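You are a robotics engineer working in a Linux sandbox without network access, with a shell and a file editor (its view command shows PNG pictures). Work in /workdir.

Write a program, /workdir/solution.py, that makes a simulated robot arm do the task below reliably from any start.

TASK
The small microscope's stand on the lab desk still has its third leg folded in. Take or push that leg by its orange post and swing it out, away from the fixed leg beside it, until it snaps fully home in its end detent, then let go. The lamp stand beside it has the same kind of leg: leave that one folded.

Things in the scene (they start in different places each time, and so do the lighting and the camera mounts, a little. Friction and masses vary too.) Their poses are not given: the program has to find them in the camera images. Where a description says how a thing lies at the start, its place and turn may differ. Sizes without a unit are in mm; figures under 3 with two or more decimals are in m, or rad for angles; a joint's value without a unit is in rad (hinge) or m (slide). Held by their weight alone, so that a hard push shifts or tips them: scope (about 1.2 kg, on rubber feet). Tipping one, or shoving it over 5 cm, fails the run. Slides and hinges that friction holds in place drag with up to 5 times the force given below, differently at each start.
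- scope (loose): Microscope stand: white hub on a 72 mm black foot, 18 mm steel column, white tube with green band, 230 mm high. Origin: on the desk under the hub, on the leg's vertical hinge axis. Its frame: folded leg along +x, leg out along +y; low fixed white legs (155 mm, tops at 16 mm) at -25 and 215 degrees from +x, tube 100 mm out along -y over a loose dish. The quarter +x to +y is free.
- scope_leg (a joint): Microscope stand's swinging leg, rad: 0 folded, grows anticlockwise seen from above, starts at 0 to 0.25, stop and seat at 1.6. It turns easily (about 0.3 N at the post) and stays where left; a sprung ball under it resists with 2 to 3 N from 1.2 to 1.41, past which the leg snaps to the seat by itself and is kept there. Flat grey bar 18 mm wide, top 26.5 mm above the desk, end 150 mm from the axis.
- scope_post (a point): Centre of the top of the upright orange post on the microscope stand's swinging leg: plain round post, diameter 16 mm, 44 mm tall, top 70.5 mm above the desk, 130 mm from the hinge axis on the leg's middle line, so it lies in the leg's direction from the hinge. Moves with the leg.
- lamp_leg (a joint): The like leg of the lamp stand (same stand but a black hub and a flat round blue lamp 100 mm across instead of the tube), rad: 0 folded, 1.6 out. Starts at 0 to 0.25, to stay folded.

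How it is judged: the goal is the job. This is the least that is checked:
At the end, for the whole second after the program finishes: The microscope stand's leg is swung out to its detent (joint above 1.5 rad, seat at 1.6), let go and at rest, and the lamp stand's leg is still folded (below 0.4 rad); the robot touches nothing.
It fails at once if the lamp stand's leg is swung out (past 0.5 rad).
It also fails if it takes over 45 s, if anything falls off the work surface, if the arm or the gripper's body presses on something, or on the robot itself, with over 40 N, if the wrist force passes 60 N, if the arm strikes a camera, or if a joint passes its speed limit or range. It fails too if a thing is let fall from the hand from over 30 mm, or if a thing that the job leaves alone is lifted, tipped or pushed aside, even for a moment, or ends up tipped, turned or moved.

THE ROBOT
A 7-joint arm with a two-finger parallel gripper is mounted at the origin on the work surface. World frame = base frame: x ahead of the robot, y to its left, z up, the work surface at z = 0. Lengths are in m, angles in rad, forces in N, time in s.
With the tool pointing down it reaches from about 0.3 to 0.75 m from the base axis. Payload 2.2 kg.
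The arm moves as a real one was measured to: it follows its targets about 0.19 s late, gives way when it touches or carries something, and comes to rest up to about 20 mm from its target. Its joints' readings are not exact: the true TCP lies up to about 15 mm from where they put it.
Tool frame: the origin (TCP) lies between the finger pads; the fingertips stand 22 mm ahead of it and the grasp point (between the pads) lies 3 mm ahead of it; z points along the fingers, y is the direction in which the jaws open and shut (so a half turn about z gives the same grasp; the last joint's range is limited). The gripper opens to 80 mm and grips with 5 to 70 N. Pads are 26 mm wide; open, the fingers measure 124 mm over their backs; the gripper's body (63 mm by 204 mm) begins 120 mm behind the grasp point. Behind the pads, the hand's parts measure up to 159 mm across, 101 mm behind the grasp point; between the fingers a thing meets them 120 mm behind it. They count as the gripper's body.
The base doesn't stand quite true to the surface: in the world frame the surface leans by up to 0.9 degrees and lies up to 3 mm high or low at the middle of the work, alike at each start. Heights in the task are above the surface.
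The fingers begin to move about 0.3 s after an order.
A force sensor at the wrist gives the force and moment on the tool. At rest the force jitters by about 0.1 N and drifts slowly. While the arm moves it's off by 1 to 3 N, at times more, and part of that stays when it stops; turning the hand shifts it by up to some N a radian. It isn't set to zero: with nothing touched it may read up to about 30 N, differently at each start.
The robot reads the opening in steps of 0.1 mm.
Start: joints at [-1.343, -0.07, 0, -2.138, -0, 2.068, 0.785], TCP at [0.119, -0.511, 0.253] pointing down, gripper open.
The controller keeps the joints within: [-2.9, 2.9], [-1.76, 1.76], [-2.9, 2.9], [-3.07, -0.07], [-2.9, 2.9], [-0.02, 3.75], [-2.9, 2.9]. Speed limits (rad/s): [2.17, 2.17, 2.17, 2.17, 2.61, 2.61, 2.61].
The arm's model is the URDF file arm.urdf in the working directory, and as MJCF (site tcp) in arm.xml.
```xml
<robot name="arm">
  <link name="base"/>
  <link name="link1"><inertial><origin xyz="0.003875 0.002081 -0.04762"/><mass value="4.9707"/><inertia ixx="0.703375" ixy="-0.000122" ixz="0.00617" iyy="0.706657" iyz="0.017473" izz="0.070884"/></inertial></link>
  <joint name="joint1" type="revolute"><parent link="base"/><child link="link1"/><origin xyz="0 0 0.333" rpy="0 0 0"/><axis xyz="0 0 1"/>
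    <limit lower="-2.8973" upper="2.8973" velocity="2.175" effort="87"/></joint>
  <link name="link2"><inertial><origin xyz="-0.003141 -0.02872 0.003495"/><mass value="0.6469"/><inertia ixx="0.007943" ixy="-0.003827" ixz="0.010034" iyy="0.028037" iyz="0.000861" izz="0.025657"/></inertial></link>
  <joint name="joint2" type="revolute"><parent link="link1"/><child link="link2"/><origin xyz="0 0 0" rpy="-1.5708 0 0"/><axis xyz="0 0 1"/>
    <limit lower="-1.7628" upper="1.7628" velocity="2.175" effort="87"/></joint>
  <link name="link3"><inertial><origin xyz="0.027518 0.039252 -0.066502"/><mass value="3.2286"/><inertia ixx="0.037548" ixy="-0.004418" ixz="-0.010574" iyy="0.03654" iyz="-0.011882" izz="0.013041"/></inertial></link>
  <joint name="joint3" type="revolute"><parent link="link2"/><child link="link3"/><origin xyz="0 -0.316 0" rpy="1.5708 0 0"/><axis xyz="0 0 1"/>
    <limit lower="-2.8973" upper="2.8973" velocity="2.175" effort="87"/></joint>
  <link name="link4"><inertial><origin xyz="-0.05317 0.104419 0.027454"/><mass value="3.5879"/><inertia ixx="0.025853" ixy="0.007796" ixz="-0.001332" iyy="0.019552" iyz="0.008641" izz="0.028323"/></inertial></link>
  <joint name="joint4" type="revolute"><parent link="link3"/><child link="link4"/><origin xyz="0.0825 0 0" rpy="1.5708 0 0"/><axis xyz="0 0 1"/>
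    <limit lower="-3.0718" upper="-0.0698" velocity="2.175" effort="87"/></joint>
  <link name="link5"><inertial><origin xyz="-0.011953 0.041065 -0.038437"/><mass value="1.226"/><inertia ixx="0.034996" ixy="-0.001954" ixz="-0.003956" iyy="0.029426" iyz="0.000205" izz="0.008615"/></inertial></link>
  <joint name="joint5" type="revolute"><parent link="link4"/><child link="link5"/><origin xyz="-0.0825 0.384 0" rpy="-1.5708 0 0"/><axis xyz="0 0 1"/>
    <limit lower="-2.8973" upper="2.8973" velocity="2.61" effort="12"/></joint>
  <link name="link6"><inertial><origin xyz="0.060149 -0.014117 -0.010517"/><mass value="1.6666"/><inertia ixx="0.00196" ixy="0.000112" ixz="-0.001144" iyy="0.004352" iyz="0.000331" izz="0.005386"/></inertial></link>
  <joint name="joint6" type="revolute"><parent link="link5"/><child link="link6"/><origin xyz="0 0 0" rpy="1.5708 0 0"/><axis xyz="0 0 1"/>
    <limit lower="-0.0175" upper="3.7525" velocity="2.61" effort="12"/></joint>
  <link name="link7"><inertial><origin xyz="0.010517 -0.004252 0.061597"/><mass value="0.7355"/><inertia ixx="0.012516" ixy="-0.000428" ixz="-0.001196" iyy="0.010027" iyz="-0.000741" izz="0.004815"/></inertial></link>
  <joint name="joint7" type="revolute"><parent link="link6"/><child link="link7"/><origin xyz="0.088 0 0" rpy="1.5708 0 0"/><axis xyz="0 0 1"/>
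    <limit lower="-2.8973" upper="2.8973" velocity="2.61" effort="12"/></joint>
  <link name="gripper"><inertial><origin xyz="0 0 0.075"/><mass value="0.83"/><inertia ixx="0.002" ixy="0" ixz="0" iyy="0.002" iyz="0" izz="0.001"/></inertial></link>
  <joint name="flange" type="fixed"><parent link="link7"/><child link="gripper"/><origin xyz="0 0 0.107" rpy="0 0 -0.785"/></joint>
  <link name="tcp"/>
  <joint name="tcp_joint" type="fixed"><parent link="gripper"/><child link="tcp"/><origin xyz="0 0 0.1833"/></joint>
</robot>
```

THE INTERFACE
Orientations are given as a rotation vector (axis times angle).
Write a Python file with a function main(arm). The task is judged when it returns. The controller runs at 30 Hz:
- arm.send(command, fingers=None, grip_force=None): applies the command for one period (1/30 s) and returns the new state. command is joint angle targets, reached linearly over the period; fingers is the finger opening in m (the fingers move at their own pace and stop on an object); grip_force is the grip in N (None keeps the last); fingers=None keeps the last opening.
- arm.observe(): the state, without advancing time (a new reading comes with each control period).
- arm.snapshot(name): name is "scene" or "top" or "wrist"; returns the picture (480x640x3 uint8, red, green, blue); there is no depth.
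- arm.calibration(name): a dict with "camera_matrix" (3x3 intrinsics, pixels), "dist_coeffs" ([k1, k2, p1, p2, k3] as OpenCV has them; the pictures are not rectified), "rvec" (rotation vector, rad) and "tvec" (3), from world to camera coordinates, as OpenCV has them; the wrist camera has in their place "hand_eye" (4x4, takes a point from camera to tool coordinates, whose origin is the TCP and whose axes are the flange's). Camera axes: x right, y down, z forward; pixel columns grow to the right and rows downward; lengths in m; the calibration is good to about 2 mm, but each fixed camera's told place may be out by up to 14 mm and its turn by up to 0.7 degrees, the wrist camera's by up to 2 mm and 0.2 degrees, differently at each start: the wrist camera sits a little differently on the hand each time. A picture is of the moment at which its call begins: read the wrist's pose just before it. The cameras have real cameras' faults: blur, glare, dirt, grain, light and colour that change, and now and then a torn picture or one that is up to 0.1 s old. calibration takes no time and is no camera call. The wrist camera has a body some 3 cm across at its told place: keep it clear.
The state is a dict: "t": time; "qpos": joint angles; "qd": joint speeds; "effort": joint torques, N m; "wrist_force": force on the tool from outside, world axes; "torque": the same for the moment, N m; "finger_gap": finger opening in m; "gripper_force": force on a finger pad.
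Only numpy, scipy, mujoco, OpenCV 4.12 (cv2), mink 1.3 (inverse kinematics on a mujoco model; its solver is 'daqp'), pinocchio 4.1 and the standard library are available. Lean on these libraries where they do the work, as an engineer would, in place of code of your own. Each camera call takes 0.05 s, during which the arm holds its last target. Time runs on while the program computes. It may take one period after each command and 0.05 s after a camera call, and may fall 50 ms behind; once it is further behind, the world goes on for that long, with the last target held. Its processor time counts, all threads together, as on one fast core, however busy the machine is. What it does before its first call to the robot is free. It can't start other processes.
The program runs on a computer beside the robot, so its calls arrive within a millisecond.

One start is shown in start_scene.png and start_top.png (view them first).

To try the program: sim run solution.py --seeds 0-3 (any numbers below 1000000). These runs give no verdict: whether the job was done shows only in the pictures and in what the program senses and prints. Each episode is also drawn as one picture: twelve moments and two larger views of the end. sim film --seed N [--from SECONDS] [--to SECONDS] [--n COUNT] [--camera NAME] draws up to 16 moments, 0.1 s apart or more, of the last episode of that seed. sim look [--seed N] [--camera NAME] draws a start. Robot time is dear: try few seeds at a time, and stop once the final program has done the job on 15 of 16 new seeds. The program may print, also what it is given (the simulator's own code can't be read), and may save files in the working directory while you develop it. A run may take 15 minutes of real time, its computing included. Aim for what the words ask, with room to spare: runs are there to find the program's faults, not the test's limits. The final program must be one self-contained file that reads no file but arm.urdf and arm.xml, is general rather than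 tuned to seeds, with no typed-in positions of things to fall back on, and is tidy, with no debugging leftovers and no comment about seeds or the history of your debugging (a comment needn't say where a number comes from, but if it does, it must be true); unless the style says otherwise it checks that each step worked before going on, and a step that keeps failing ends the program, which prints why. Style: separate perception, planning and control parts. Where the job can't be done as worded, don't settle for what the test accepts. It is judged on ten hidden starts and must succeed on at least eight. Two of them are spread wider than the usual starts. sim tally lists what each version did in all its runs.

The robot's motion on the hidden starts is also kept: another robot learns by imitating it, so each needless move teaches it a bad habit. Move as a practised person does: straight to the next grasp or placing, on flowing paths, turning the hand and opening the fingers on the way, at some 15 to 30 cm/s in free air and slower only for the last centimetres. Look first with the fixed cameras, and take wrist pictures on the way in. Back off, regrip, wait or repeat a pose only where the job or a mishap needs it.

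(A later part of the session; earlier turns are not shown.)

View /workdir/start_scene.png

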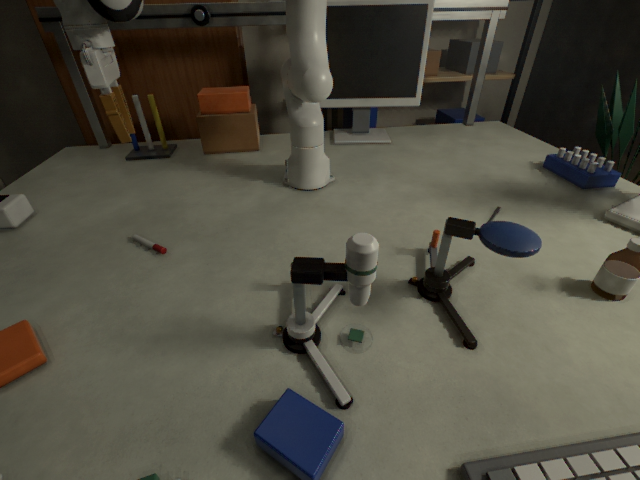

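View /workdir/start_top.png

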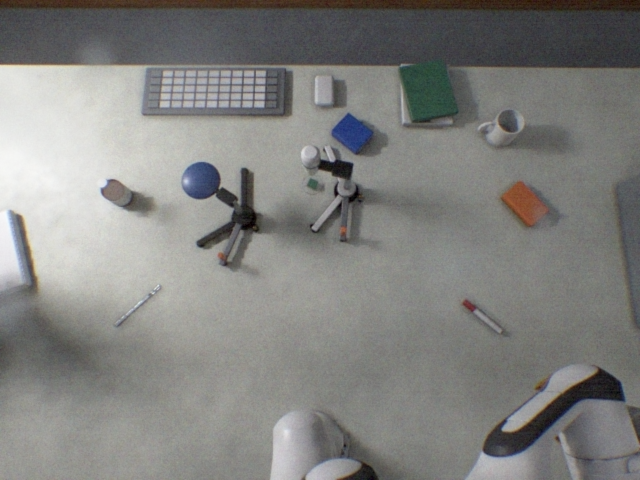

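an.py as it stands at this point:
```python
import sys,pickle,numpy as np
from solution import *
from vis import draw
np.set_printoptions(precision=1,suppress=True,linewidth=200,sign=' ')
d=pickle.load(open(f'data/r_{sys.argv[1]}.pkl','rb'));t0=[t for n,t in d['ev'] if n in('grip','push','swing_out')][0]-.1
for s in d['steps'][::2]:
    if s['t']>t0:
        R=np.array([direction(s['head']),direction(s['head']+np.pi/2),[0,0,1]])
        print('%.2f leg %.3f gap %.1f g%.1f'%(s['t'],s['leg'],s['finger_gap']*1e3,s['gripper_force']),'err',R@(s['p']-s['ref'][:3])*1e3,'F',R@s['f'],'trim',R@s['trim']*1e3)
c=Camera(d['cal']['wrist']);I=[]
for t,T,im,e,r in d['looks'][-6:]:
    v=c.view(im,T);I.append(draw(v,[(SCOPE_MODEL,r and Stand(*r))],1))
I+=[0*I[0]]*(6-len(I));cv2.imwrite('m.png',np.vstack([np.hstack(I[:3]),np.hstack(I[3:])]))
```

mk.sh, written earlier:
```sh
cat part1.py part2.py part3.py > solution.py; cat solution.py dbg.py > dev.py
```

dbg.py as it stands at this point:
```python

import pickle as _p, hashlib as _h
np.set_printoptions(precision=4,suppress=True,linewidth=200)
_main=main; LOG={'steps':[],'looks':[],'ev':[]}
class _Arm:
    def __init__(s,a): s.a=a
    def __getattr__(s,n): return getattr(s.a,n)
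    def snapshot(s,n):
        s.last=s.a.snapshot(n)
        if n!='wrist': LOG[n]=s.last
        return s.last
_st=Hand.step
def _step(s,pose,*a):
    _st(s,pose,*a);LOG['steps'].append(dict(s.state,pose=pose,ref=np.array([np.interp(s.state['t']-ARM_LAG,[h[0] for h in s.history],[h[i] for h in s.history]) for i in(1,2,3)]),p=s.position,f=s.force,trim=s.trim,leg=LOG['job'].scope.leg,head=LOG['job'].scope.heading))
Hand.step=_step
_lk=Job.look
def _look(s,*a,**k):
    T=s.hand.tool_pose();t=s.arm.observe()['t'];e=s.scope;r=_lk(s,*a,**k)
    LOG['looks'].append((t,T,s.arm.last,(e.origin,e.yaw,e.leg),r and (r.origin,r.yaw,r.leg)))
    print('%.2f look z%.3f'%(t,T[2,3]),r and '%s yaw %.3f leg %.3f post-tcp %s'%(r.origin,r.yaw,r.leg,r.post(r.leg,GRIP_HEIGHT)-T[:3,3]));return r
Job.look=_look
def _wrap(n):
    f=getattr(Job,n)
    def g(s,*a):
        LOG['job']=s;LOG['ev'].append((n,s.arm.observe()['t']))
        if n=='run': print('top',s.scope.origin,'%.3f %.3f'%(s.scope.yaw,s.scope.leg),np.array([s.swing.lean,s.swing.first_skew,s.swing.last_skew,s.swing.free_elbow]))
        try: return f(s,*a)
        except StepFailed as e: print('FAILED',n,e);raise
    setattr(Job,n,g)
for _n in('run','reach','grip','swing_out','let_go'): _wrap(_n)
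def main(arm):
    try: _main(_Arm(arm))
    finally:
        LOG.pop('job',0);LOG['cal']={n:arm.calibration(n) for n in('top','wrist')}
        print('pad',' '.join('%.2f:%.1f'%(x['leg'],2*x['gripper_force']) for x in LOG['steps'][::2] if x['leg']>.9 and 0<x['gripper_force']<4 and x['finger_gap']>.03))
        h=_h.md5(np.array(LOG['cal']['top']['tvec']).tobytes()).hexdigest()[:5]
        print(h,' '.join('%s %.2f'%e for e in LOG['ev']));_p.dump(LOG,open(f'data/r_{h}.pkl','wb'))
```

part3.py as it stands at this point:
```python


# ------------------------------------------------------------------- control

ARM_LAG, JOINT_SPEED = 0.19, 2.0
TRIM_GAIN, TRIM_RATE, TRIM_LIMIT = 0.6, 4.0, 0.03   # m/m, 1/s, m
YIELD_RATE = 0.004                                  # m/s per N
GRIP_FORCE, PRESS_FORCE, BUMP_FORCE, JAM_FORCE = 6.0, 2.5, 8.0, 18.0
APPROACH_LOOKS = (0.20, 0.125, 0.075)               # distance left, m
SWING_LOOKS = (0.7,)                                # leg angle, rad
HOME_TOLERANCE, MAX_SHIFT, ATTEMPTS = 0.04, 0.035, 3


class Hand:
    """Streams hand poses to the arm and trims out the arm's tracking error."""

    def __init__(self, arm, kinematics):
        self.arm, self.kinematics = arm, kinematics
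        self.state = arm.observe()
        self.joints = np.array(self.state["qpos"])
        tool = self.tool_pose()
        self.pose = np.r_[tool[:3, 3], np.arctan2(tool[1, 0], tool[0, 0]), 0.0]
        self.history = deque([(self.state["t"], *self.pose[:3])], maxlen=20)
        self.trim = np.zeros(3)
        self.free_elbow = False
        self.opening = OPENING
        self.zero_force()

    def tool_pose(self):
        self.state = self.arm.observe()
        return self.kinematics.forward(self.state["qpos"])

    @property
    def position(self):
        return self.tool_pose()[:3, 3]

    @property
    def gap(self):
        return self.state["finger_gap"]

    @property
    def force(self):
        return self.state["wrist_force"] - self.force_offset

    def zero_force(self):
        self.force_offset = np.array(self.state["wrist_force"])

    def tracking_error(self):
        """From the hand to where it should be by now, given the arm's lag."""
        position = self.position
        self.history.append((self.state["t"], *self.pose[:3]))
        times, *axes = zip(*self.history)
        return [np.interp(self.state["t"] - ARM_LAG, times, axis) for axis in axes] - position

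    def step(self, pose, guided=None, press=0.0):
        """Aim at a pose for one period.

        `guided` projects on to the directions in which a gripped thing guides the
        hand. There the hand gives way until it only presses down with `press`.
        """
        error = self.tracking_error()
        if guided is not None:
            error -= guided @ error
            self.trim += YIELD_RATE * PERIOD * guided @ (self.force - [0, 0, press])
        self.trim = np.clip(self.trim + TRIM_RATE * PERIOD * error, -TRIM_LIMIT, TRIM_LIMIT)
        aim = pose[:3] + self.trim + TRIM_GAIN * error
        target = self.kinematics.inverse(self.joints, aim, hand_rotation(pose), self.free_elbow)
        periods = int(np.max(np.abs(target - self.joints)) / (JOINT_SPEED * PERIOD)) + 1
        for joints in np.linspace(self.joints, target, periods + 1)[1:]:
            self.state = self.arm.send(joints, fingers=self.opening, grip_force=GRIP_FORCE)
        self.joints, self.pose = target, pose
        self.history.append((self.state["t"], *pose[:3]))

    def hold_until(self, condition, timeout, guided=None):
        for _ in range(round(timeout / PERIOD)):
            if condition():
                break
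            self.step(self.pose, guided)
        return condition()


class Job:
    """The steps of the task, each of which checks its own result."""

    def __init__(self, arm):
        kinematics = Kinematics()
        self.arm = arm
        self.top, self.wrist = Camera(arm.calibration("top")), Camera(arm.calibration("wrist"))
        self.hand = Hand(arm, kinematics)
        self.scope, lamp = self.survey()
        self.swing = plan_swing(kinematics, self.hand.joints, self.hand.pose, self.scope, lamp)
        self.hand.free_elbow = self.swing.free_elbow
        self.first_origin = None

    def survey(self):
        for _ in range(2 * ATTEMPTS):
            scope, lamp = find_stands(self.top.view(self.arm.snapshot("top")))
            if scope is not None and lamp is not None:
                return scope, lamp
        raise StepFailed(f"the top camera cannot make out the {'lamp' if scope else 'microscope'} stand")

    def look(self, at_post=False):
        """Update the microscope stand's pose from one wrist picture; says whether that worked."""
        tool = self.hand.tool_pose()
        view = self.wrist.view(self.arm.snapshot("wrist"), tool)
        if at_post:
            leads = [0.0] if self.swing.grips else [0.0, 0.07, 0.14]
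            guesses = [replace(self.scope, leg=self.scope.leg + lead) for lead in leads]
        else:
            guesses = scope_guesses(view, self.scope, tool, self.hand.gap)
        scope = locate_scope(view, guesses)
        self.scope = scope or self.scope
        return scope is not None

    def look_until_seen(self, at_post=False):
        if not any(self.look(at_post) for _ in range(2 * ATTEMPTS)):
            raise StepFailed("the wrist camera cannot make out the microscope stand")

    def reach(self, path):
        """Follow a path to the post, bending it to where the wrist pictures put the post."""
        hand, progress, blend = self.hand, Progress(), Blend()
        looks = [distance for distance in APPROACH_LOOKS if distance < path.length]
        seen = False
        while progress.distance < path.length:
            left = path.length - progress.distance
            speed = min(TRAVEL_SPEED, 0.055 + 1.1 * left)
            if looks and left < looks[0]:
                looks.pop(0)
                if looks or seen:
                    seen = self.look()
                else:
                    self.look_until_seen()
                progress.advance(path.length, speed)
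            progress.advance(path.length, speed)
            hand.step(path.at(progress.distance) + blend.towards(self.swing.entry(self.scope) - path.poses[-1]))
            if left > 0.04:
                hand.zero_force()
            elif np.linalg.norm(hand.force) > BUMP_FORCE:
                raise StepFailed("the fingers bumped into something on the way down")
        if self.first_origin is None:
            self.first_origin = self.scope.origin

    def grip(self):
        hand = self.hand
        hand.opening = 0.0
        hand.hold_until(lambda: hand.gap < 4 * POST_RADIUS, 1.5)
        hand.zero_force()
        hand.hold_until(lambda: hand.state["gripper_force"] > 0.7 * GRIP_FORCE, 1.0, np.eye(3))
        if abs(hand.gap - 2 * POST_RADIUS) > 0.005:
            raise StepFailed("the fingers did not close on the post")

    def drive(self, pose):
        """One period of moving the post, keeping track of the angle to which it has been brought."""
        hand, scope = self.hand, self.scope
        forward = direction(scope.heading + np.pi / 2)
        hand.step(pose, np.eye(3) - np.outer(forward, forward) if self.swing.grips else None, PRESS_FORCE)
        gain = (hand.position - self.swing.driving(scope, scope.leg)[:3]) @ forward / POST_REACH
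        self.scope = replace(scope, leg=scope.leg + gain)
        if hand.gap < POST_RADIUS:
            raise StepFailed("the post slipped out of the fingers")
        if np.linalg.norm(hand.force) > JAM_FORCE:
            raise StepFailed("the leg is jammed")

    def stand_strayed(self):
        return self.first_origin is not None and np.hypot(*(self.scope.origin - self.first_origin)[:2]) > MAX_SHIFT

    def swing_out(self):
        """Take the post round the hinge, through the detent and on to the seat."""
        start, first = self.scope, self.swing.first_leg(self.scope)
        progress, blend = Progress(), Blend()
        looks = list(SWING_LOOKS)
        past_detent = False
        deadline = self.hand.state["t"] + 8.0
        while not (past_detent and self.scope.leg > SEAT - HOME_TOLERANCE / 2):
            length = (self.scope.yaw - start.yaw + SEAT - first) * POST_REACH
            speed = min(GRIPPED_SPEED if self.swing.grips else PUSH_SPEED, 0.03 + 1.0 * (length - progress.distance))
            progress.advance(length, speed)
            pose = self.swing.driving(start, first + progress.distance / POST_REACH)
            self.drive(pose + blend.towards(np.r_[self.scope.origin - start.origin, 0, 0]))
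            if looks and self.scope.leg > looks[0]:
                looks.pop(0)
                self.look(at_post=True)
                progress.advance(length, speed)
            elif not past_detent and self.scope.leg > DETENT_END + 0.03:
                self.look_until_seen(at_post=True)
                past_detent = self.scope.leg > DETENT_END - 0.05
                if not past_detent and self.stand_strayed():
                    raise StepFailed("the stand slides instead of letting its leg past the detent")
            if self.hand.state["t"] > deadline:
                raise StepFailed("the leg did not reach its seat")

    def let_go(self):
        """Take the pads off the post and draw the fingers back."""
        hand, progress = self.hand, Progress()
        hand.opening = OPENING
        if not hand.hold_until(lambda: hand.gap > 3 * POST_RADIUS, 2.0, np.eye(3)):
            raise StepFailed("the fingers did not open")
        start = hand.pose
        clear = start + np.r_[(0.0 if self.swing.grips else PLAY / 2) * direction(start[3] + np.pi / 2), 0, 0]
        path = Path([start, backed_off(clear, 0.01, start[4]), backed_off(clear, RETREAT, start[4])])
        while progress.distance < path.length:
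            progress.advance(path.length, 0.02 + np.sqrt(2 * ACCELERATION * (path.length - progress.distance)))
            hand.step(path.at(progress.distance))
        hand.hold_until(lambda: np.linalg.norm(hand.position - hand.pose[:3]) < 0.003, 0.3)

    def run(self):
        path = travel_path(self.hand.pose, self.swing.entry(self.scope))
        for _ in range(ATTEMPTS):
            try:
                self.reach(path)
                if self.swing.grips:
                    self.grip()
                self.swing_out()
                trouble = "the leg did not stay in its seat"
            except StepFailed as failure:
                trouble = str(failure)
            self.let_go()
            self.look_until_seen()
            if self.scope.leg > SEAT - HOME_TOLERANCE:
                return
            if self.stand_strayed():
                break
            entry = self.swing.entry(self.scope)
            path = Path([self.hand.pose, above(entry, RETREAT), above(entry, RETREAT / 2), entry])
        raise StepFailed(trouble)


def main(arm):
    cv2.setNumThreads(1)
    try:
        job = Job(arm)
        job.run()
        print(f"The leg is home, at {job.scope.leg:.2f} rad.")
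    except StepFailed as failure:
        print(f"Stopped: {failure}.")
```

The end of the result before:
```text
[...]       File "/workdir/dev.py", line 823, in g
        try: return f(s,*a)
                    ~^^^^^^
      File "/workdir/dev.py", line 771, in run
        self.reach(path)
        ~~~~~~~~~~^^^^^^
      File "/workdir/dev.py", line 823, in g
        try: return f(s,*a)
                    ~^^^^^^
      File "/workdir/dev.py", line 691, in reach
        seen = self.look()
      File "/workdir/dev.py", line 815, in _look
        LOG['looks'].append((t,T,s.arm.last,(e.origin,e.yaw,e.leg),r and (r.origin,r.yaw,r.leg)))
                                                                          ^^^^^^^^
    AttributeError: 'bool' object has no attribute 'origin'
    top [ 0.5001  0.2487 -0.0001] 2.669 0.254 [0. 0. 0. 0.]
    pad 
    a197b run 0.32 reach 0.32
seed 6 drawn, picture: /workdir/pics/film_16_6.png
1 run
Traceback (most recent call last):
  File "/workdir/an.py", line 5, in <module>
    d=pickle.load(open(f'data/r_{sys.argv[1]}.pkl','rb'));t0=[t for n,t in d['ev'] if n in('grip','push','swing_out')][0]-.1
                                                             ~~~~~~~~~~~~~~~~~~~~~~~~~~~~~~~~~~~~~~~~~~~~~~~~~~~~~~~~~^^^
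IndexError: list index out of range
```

```bash
cd /workdir; sed -i 's/r=_lk(s,\*a,\*\*k)/r=_lk(s,*a,**k) and s.scope or None/; s/;return r$/;return r is not None/' dbg.py; sh mk.sh; sim run dev.py --seeds 1; python3 an.py 47d07
```

```text
seed 1: stopped at 2.48 s: the program stopped with an error, or used up its computing time (2.48 s, 0.28 s of it while the program computed)
  peaks (forces smoothed over 0.04 s; joint_speed as a share of its limit): {'wrist_N': 1.39, 'joint_speed': 0.33}
  printed:
    Traceback (most recent call last):
      File "/workdir/dev.py", line 828, in main
        try: _main(_Arm(arm))
             ~~~~~^^^^^^^^^^^
      File "/workdir/dev.py", line 793, in main
        job.run()
        ~~~~~~~^^
      File "/workdir/dev.py", line 823, in g
        try: return f(s,*a)
                    ~^^^^^^
      File "/workdir/dev.py", line 771, in run
        self.reach(path)
        ~~~~~~~~~~^^^^^^
      File "/workdir/dev.py", line 823, in g
        try: return f(s,*a)
                    ~^^^^^^
      File "/workdir/dev.py", line 691, in reach
        seen = self.look()
      File "/workdir/dev.py", line 816, in _look
        print('%.2f look z%.3f'%(t,T[2,3]),r and '%s yaw %.3f leg %.3f post-tcp %s'%(r.origin,r.yaw,r.leg,r.post(r.leg,GRIP_HEIGHT)-T[:3,3]));return r is not None
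                                                                                                                       ^^^^^^^^^^^
    NameError: name 'GRIP_HEIGHT' is not defined. Did you mean: 'LAMP_HEIGHT'?
    top [ 0.5657 -0.1443 -0.    ] 2.434 0.202 [0. 0. 0. 0.]
    pad 
    47d07 run 0.33 reach 0.33
seed 1 drawn, picture: /workdir/pics/film_17_1.png
1 run
Traceback (most recent call last):
  File "/workdir/an.py", line 5, in <module>
    d=pickle.load(open(f'data/r_{sys.argv[1]}.pkl','rb'));t0=[t for n,t in d['ev'] if n in('grip','push','swing_out')][0]-.1
                                                             ~~~~~~~~~~~~~~~~~~~~~~~~~~~~~~~~~~~~~~~~~~~~~~~~~~~~~~~~~^^^
IndexError: list index out of range
```

```bash
cd /workdir; sed -i 's/GRIP_HEIGHT/WORK_HEIGHT/' dbg.py; grep -n "GRIP_HEIGHT\|HOME_MIN\|timed\|PUSH_END" part?.py; sh mk.sh; sim run dev.py --seeds 1; python3 an.py 47d07
```

```text
seed 1: ran (8.63 s, 0.28 s of it while the program computed)
  peaks (forces smoothed over 0.04 s; joint_speed as a share of its limit): {'wrist_N': 4.16, 'joint_speed': 0.49}
  printed:
    top [ 0.5657 -0.1443 -0.    ] 2.434 0.202 [0. 0. 0. 0.]
    2.43 look z0.276 [ 0.586  -0.1658  0.0046] yaw 2.451 leg 0.201 post-tcp [ 0.0728  0.0266 -0.2107]
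    2.78 look z0.231 [ 0.5878 -0.165   0.0051] yaw 2.445 leg 0.204 post-tcp [ 0.0212 -0.0143 -0.165 ]
    3.10 look z0.168 [ 0.5868 -0.1637  0.0034] yaw 2.445 leg 0.202 post-tcp [ 0.0023 -0.0025 -0.1033]
    4.85 look z0.071 [ 0.5827 -0.163   0.0019] yaw 2.445 leg 0.695 post-tcp [ 0.0015  0.0173 -0.0084]
    5.97 look z0.058 [ 0.5791 -0.1672  0.0023] yaw 2.448 leg 1.434 post-tcp [-0.0168  0.0071  0.0049]
    7.28 look z0.151 [ 0.5798 -0.1677  0.0086] yaw 2.443 leg 1.600 post-tcp [-0.0069  0.003  -0.0815]
    The leg is home, at 1.60 rad.
    pad 0.91:1.6 0.97:1.5 1.03:1.5 1.08:1.4 1.14:1.4 1.18:1.4 1.22:1.4 1.26:3.4 1.28:3.1 1.31:2.8 1.34:2.5 1.37:2.0 1.41:1.5 1.43:0.7 1.51:0.2 1.58:0.2 1.58:0.4 1.58:0.5 1.58:0.5 1.58:0.2 1.58:0.1
    47d07 run 0.33 reach 0.33 swing_out 3.92 let_go 6.35
seed 1 drawn, picture: /workdir/pics/film_18_1.png
1 run
3.85 leg 0.202 gap 46.0 g0.0 err [-0.3  1.  -0. ] F [ 0.3 -0.5 -0.5] trim [-5.9 -3.8  2.5]
3.92 leg 0.202 gap 46.0 g0.0 err [-0.7  0.4  0.5] F [ 0.9 -0.3 -0.5] trim [-5.8 -4.   2.4]
3.98 leg 0.085 gap 46.0 g0.0 err [-0.9 -0.2  1. ] F [ 0.7 -0.3 -0.3] trim [-5.1 -4.7  2.3]
4.05 leg 0.085 gap 46.0 g0.0 err [-0.9 -0.3  1.4] F [ 0.5 -0.5 -0.4] trim [-4.8 -4.6  2. ]
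4.12 leg 0.086 gap 46.0 g0.0 err [-0.5 -0.3  1.1] F [ 0.2 -0.4 -0.2] trim [-4.6 -4.6  1.6]
4.18 leg 0.088 gap 46.0 g0.0 err [ 0.3 -1.9 -0.8] F [ 0.7 -0.8 -0.4] trim [-4.6 -4.4  1.4]
4.25 leg 0.101 gap 46.0 g0.0 err [ 0.8 -4.3 -1.9] F [ 0.9 -0.9 -0.3] trim [-4.7 -3.7  1.7]
4.32 leg 0.133 gap 46.0 g0.0 err [ 0.6 -6.4 -2.4] F [ 0.5 -1.7 -0.5] trim [-5.  -2.2  2.3]
4.38 leg 0.186 gap 46.0 g0.9 err [-0.5 -6.3 -2.6] F [ 1.6 -3.6  0.6] trim [-5.2 -0.2  2.9]
4.45 leg 0.259 gap 46.0 g0.9 err [-1.2 -4.5 -2.8] F [ 2.7 -2.8  0.6] trim [-4.9  1.7  3.6]
4.52 leg 0.341 gap 46.0 g0.8 err [-1.  -2.  -2.9] F [ 1.9 -3.3  0.1] trim [-4.4  3.1  4.4]
4.58 leg 0.424 gap 46.0 g0.7 err [ 0.1  0.3 -2.9] F [-0.5 -2.3 -0.8] trim [-3.8  3.8  5.1]
4.65 leg 0.502 gap 46.0 g0.7 err [ 1.3  1.7 -2.4] F [-1.  -2.2 -1.2] trim [-3.6  3.9  5.9]
4.72 leg 0.572 gap 46.0 g0.7 err [ 2.4  1.7 -1.2] F [-0.1 -2.4 -1.5] trim [-3.8  3.7  6.4]
4.78 leg 0.631 gap 46.0 g0.7 err [ 2.9  0.6  0.3] F [ 0.6 -2.8 -1.7] trim [-4.3  3.6  6.7]
4.85 leg 0.683 gap 46.0 g0.7 err [ 3.  -1.2  1.9] F [ 0.7 -3.8 -1. ] trim [-4.9  3.8  6.5]
5.00 leg 0.806 gap 46.0 g0.7 err [ 3.  -5.3  2.8] F [ 2.4 -3.7  0.7] trim [-5.1  5.3  5.7]
5.07 leg 0.855 gap 46.0 g0.7 err [ 2.8 -4.1  2.6] F [ 2.2 -4.5  0.9] trim [-5.6  7.1  5. ]
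5.13 leg 0.907 gap 46.0 g0.8 err [ 2.4 -2.2  2.4] F [ 1.4 -4.9  1.1] trim [-5.9  8.2  4.3]
5.20 leg 0.965 gap 46.0 g0.8 err [ 1.6 -1.8  2.4] F [ 1.7 -4.6  1.4] trim [-5.9  9.2  3.7]
5.27 leg 1.026 gap 46.0 g0.7 err [ 1.2 -0.8  3. ] F [ 0.9 -4.6  0.8] trim [-5.7 10.   3. ]
5.33 leg 1.083 gap 46.0 g0.7 err [ 0.8 -0.   3.1] F [ 1.3 -4.6  1.4] trim [-5.4 10.5  2.2]
5.40 leg 1.135 gap 46.0 g0.7 err [ 0.4  0.4  2.6] F [ 1.  -4.5  1. ] trim [-5.1 10.7  1.4]
5.47 leg 1.181 gap 46.0 g0.7 err [ 0.   0.4  1.7] F [ 0.5 -4.9  1.4] trim [-4.7 10.8  0.7]
5.53 leg 1.222 gap 46.0 g0.7 err [-0.4  0.1  0.4] F [-0.  -4.8  1.5] trim [-4.2 10.9  0.4]
5.60 leg 1.258 gap 46.0 g1.7 err [-0.5 -0.7 -0.7] F [ 0.2 -7.2  2.9] trim [-3.7 11.   0.3]
5.67 leg 1.285 gap 46.0 g1.6 err [-0.3 -2.1 -1.1] F [ 0.7 -6.8  2.6] trim [-3.3 11.4  0.5]
5.73 leg 1.310 gap 46.0 g1.4 err [-0.1 -3.  -0.9] F [ 0.7 -7.5  2.2] trim [-2.9 12.1  0.8]
5.80 leg 1.339 gap 46.0 g1.2 err [ 0.3 -2.9 -0.3] F [ 0.7 -6.7  1.6] trim [-2.5 13.   1. ]
5.87 leg 1.374 gap 46.0 g1.0 err [ 0.9 -1.9  0.4] F [ 0.4 -6.2  1.6] trim [-2.1 13.8  1.1]
5.93 leg 1.414 gap 46.0 g0.8 err [ 1.1 -0.1  0.5] F [ 0.2 -5.7  0.9] trim [-1.8 14.3  0.9]
6.05 leg 1.434 gap 46.0 g0.3 err [ 0.7  3.1 -0. ] F [-0.3 -4.3  1. ] trim [-1.8 14.1  0.8]
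6.12 leg 1.515 gap 46.0 g0.1 err [ 0.3  4.1 -0.8] F [-1.4 -4.3  0.3] trim [-0.8 13.3  0.9]
6.18 leg 1.543 gap 46.0 g0.0 err [-0.1  5.2 -1.7] F [-1.4 -4.1  0.1] trim [-0.5 12.2  1.2]
6.25 leg 1.562 gap 46.0 g0.0 err [-0.9  5.3 -2.4] F [-1.8 -4.4  0.2] trim [-0.3 10.7  1.7]
6.32 leg 1.574 gap 46.0 g0.0 err [-2.   4.  -2.8] F [-1.5 -4.4 -0.4] trim [ 0.2  9.4  2.3]
6.38 leg 1.582 gap 46.0 g0.0 err [-2.5  2.5 -2.5] F [-1.5 -4.7 -0.3] trim [ 0.8  8.4  3.1]
6.45 leg 1.582 gap 46.0 g0.1 err [-2.1  1.2 -1.8] F [-1.8 -4.4 -0.2] trim [ 1.5  7.8  3.7]
6.52 leg 1.582 gap 46.0 g0.2 err [-1.2  0.  -1.1] F [-1.6 -4.8 -0.1] trim [ 2.   7.6  4.1]
6.58 leg 1.582 gap 46.0 g0.3 err [-0.4  0.6 -1.4] F [-1.6 -5.1 -0.3] trim [ 2.2  7.5  4.4]
6.65 leg 1.582 gap 46.0 g0.2 err [ 0.1  2.1 -3.6] F [-1.3 -4.9 -1.1] trim [ 2.3  7.3  4.9]
6.72 leg 1.582 gap 46.0 g0.1 err [ 0.2  3.7 -6.5] F [-0.6 -4.6 -1.3] trim [ 2.3  6.6  6. ]
6.78 leg 1.582 gap 46.0 g0.0 err [ 0.2  5.1 -8.5] F [-1.1 -5.1 -1.9] trim [ 2.2  5.5  7.9]
6.85 leg 1.582 gap 46.0 g0.0 err [ 0.2  6.1 -8.9] F [-1.7 -4.6 -1.9] trim [  2.2   4.1  10.2]
6.92 leg 1.582 gap 46.0 g0.0 err [ 0.2  6.8 -7.7] F [-1.3 -5.2 -1. ] trim [  2.1   2.4  12.5]
6.98 leg 1.582 gap 46.0 g0.0 err [ 0.3  6.6 -4.4] F [-1.1 -4.2  0.2] trim [  2.1   0.6  14.4]
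7.05 leg 1.582 gap 46.0 g0.0 err [ 0.5  5.4  1.3] F [-1.6 -4.3  0.8] trim [ 2.  -1.1 15.2]
7.12 leg 1.582 gap 46.0 g0.0 err [ 0.8  4.1  7. ] F [-1.7 -5.5  2.5] trim [ 1.8 -2.4 14.5]
7.18 leg 1.582 gap 46.0 g0.0 err [  1.    3.   12.6] F [-1.3 -4.9  1.9] trim [ 1.6 -3.4 12.2]
7.25 leg 1.582 gap 46.0 g0.0 err [  1.3   1.4  14.1] F [-1.3 -4.3  1.8] trim [ 1.3 -4.2  8.7]
```

```bash
cd /workdir; python3 - <<'E'
s=open('part3.py').read()
s=s.replace("PLAY / 2) * direction","0.8 * PLAY) * direction").replace("0.02 + np.sqrt(2 * ACCELERATION * (path.length - progress.distance))","0.04 + 2.5 * (path.length - progress.distance)")
open('part3.py','w').write(s)
E
sh mk.sh; for s in 2 6 125 121; do sim run dev.py --seeds $s; done
```

```text
seed 2: ran (9.56 s, 0.28 s of it while the program computed)
  peaks (forces smoothed over 0.04 s; joint_speed as a share of its limit): {'wrist_N': 3.96, 'joint_speed': 0.47}
  printed:
    top [ 0.495   0.0958 -0.0001] 2.128 0.178 [0. 0. 0. 0.]
    3.23 look z0.270 [0.4945 0.0955 0.0033] yaw 2.156 leg 0.181 post-tcp [ 0.0032  0.0678 -0.206 ]
    3.58 look z0.233 [0.4949 0.0972 0.0055] yaw 2.155 leg 0.176 post-tcp [-0.0023  0.0006 -0.1663]
    3.89 look z0.167 [0.4928 0.0975 0.0055] yaw 2.149 leg 0.170 post-tcp [-0.0005 -0.0003 -0.1006]
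    5.64 look z0.074 [0.4885 0.0977 0.0028] yaw 2.162 leg 0.680 post-tcp [ 0.0031  0.015  -0.0105]
    6.83 look z0.057 [0.4867 0.0937 0.0018] yaw 2.169 leg 1.421 post-tcp [-0.0092  0.0118  0.006 ]
    8.21 look z0.138 [0.4892 0.0922 0.0074] yaw 2.158 leg 1.601 post-tcp [-0.005  -0.0004 -0.0695]
    The leg is home, at 1.60 rad.
    pad 0.93:1.3 0.98:1.3 1.04:1.2 1.09:1.2 1.14:1.2 1.19:1.2 1.23:2.5 1.26:2.9 1.29:2.6 1.31:2.4 1.34:2.2 1.37:1.8 1.41:1.4 1.42:0.6 1.48:0.2 1.57:0.5 1.58:0.8 1.58:2.3 1.58:2.5 1.58:2.5 1.58:1.5 1.58:0.1
    b5927 run 0.33 reach 0.33 swing_out 4.71 let_go 7.34
seed 2 drawn, picture: /workdir/pics/film_19_2.png
1 run
seed 6: ran (9.55 s, 0.27 s of it while the program computed)
  peaks (forces smoothed over 0.04 s; joint_speed as a share of its limit): {'wrist_N': 3.84, 'joint_speed': 0.48}
  printed:
    top [ 0.5001  0.2487 -0.0001] 2.669 0.254 [0. 0. 0. 0.]
    3.48 look z0.272 [0.5156 0.258  0.0049] yaw 2.689 leg 0.248 post-tcp [ 0.0136  0.0771 -0.2058]
    3.80 look z0.236 [0.5173 0.2607 0.0083] yaw 2.683 leg 0.256 post-tcp [ 0.0145  0.0128 -0.1665]
    4.12 look z0.173 [0.5161 0.2593 0.0107] yaw 2.683 leg 0.246 post-tcp [ 0.0016 -0.001  -0.1017]
    5.83 look z0.079 [0.5115 0.2582 0.0056] yaw 2.691 leg 0.706 post-tcp [-0.0061  0.0142 -0.0123]
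    6.95 look z0.059 [0.5104 0.2554 0.0047] yaw 2.677 leg 1.449 post-tcp [-0.0165  0.0026  0.0064]
    8.20 look z0.141 [0.5118 0.2526 0.0058] yaw 2.687 leg 1.584 post-tcp [-0.005  -0.0051 -0.0744]
    The leg is home, at 1.58 rad.
    pad 0.94:1.1 1.00:1.1 1.05:1.1 1.10:1.1 1.15:1.1 1.18:1.1 1.22:2.3 1.25:3.0 1.28:2.6 1.31:2.2 1.35:1.8 1.39:1.2 1.45:0.3 1.58:0.1 1.58:0.0
    a197b run 0.32 reach 0.32 swing_out 4.97 let_go 7.33
seed 6 drawn, picture: /workdir/pics/film_20_6.png
1 run
seed 125: ran (7.72 s, 0.67 s of it while the program computed)
  peaks (forces smoothed over 0.04 s; joint_speed as a share of its limit): {'wrist_N': 2.31, 'joint_speed': 0.35}
  printed:
    top [ 0.5829  0.1209 -0.    ] 2.177 0.199 [ 0.8 -0.3 -1.2  1. ]
    3.98 look z0.264 None
    4.33 look z0.218 None
    4.65 look z0.157 None
    4.70 look z0.150 None
    4.75 look z0.143 None
    4.80 look z0.137 None
    4.85 look z0.134 None
    4.90 look z0.132 None
    FAILED reach the wrist camera cannot make out the microscope stand
    6.12 look z0.183 None
    6.17 look z0.184 None
    6.22 look z0.184 None
    6.27 look z0.185 None
    6.32 look z0.185 None
    6.37 look z0.185 None
    FAILED run the wrist camera cannot make out the microscope stand
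    Stopped: the wrist camera cannot make out the microscope stand.
    pad 
    2b8cd run 0.72 reach 0.72 let_go 4.95
seed 125 drawn, picture: /workdir/pics/film_21_125.png
1 run
seed 121: ran (7.19 s, 0.47 s of it while the program computed)
  peaks (forces smoothed over 0.04 s; joint_speed as a share of its limit): {'wrist_N': 2.08, 'joint_speed': 0.37}
  printed:
    top [ 0.6639  0.1035 -0.0001] 2.446 0.112 [ 1.  -0.3 -1.5  1. ]
    3.73 look z0.264 None
    4.08 look z0.220 None
    4.39 look z0.159 None
    4.44 look z0.151 None
    4.49 look z0.144 None
    4.54 look z0.139 None
    4.59 look z0.136 None
    4.64 look z0.134 None
    FAILED reach the wrist camera cannot make out the microscope stand
    5.59 look z0.171 None
    5.64 look z0.171 None
    5.69 look z0.171 None
    5.74 look z0.172 None
    5.79 look z0.172 None
    5.84 look z0.172 None
    FAILED run the wrist camera cannot make out the microscope stand
    Stopped: the wrist camera cannot make out the microscope stand.
    pad 
    76599 run 0.53 reach 0.53 let_go 4.69
seed 121 drawn, picture: /workdir/pics/film_22_121.png
1 run
```

```bash
cd /workdir; python3 -c "
import pickle,cv2,numpy as np
R=[np.hstack([pickle.load(open(f'data/r_{h}.pkl','rb'))['looks'][i][2][...,::-1] for i in(0,2,7)]) for h in('2b8cd','76599')]
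cv2.imwrite('m.png',np.vstack(R))"
```

View /workdir/m.png

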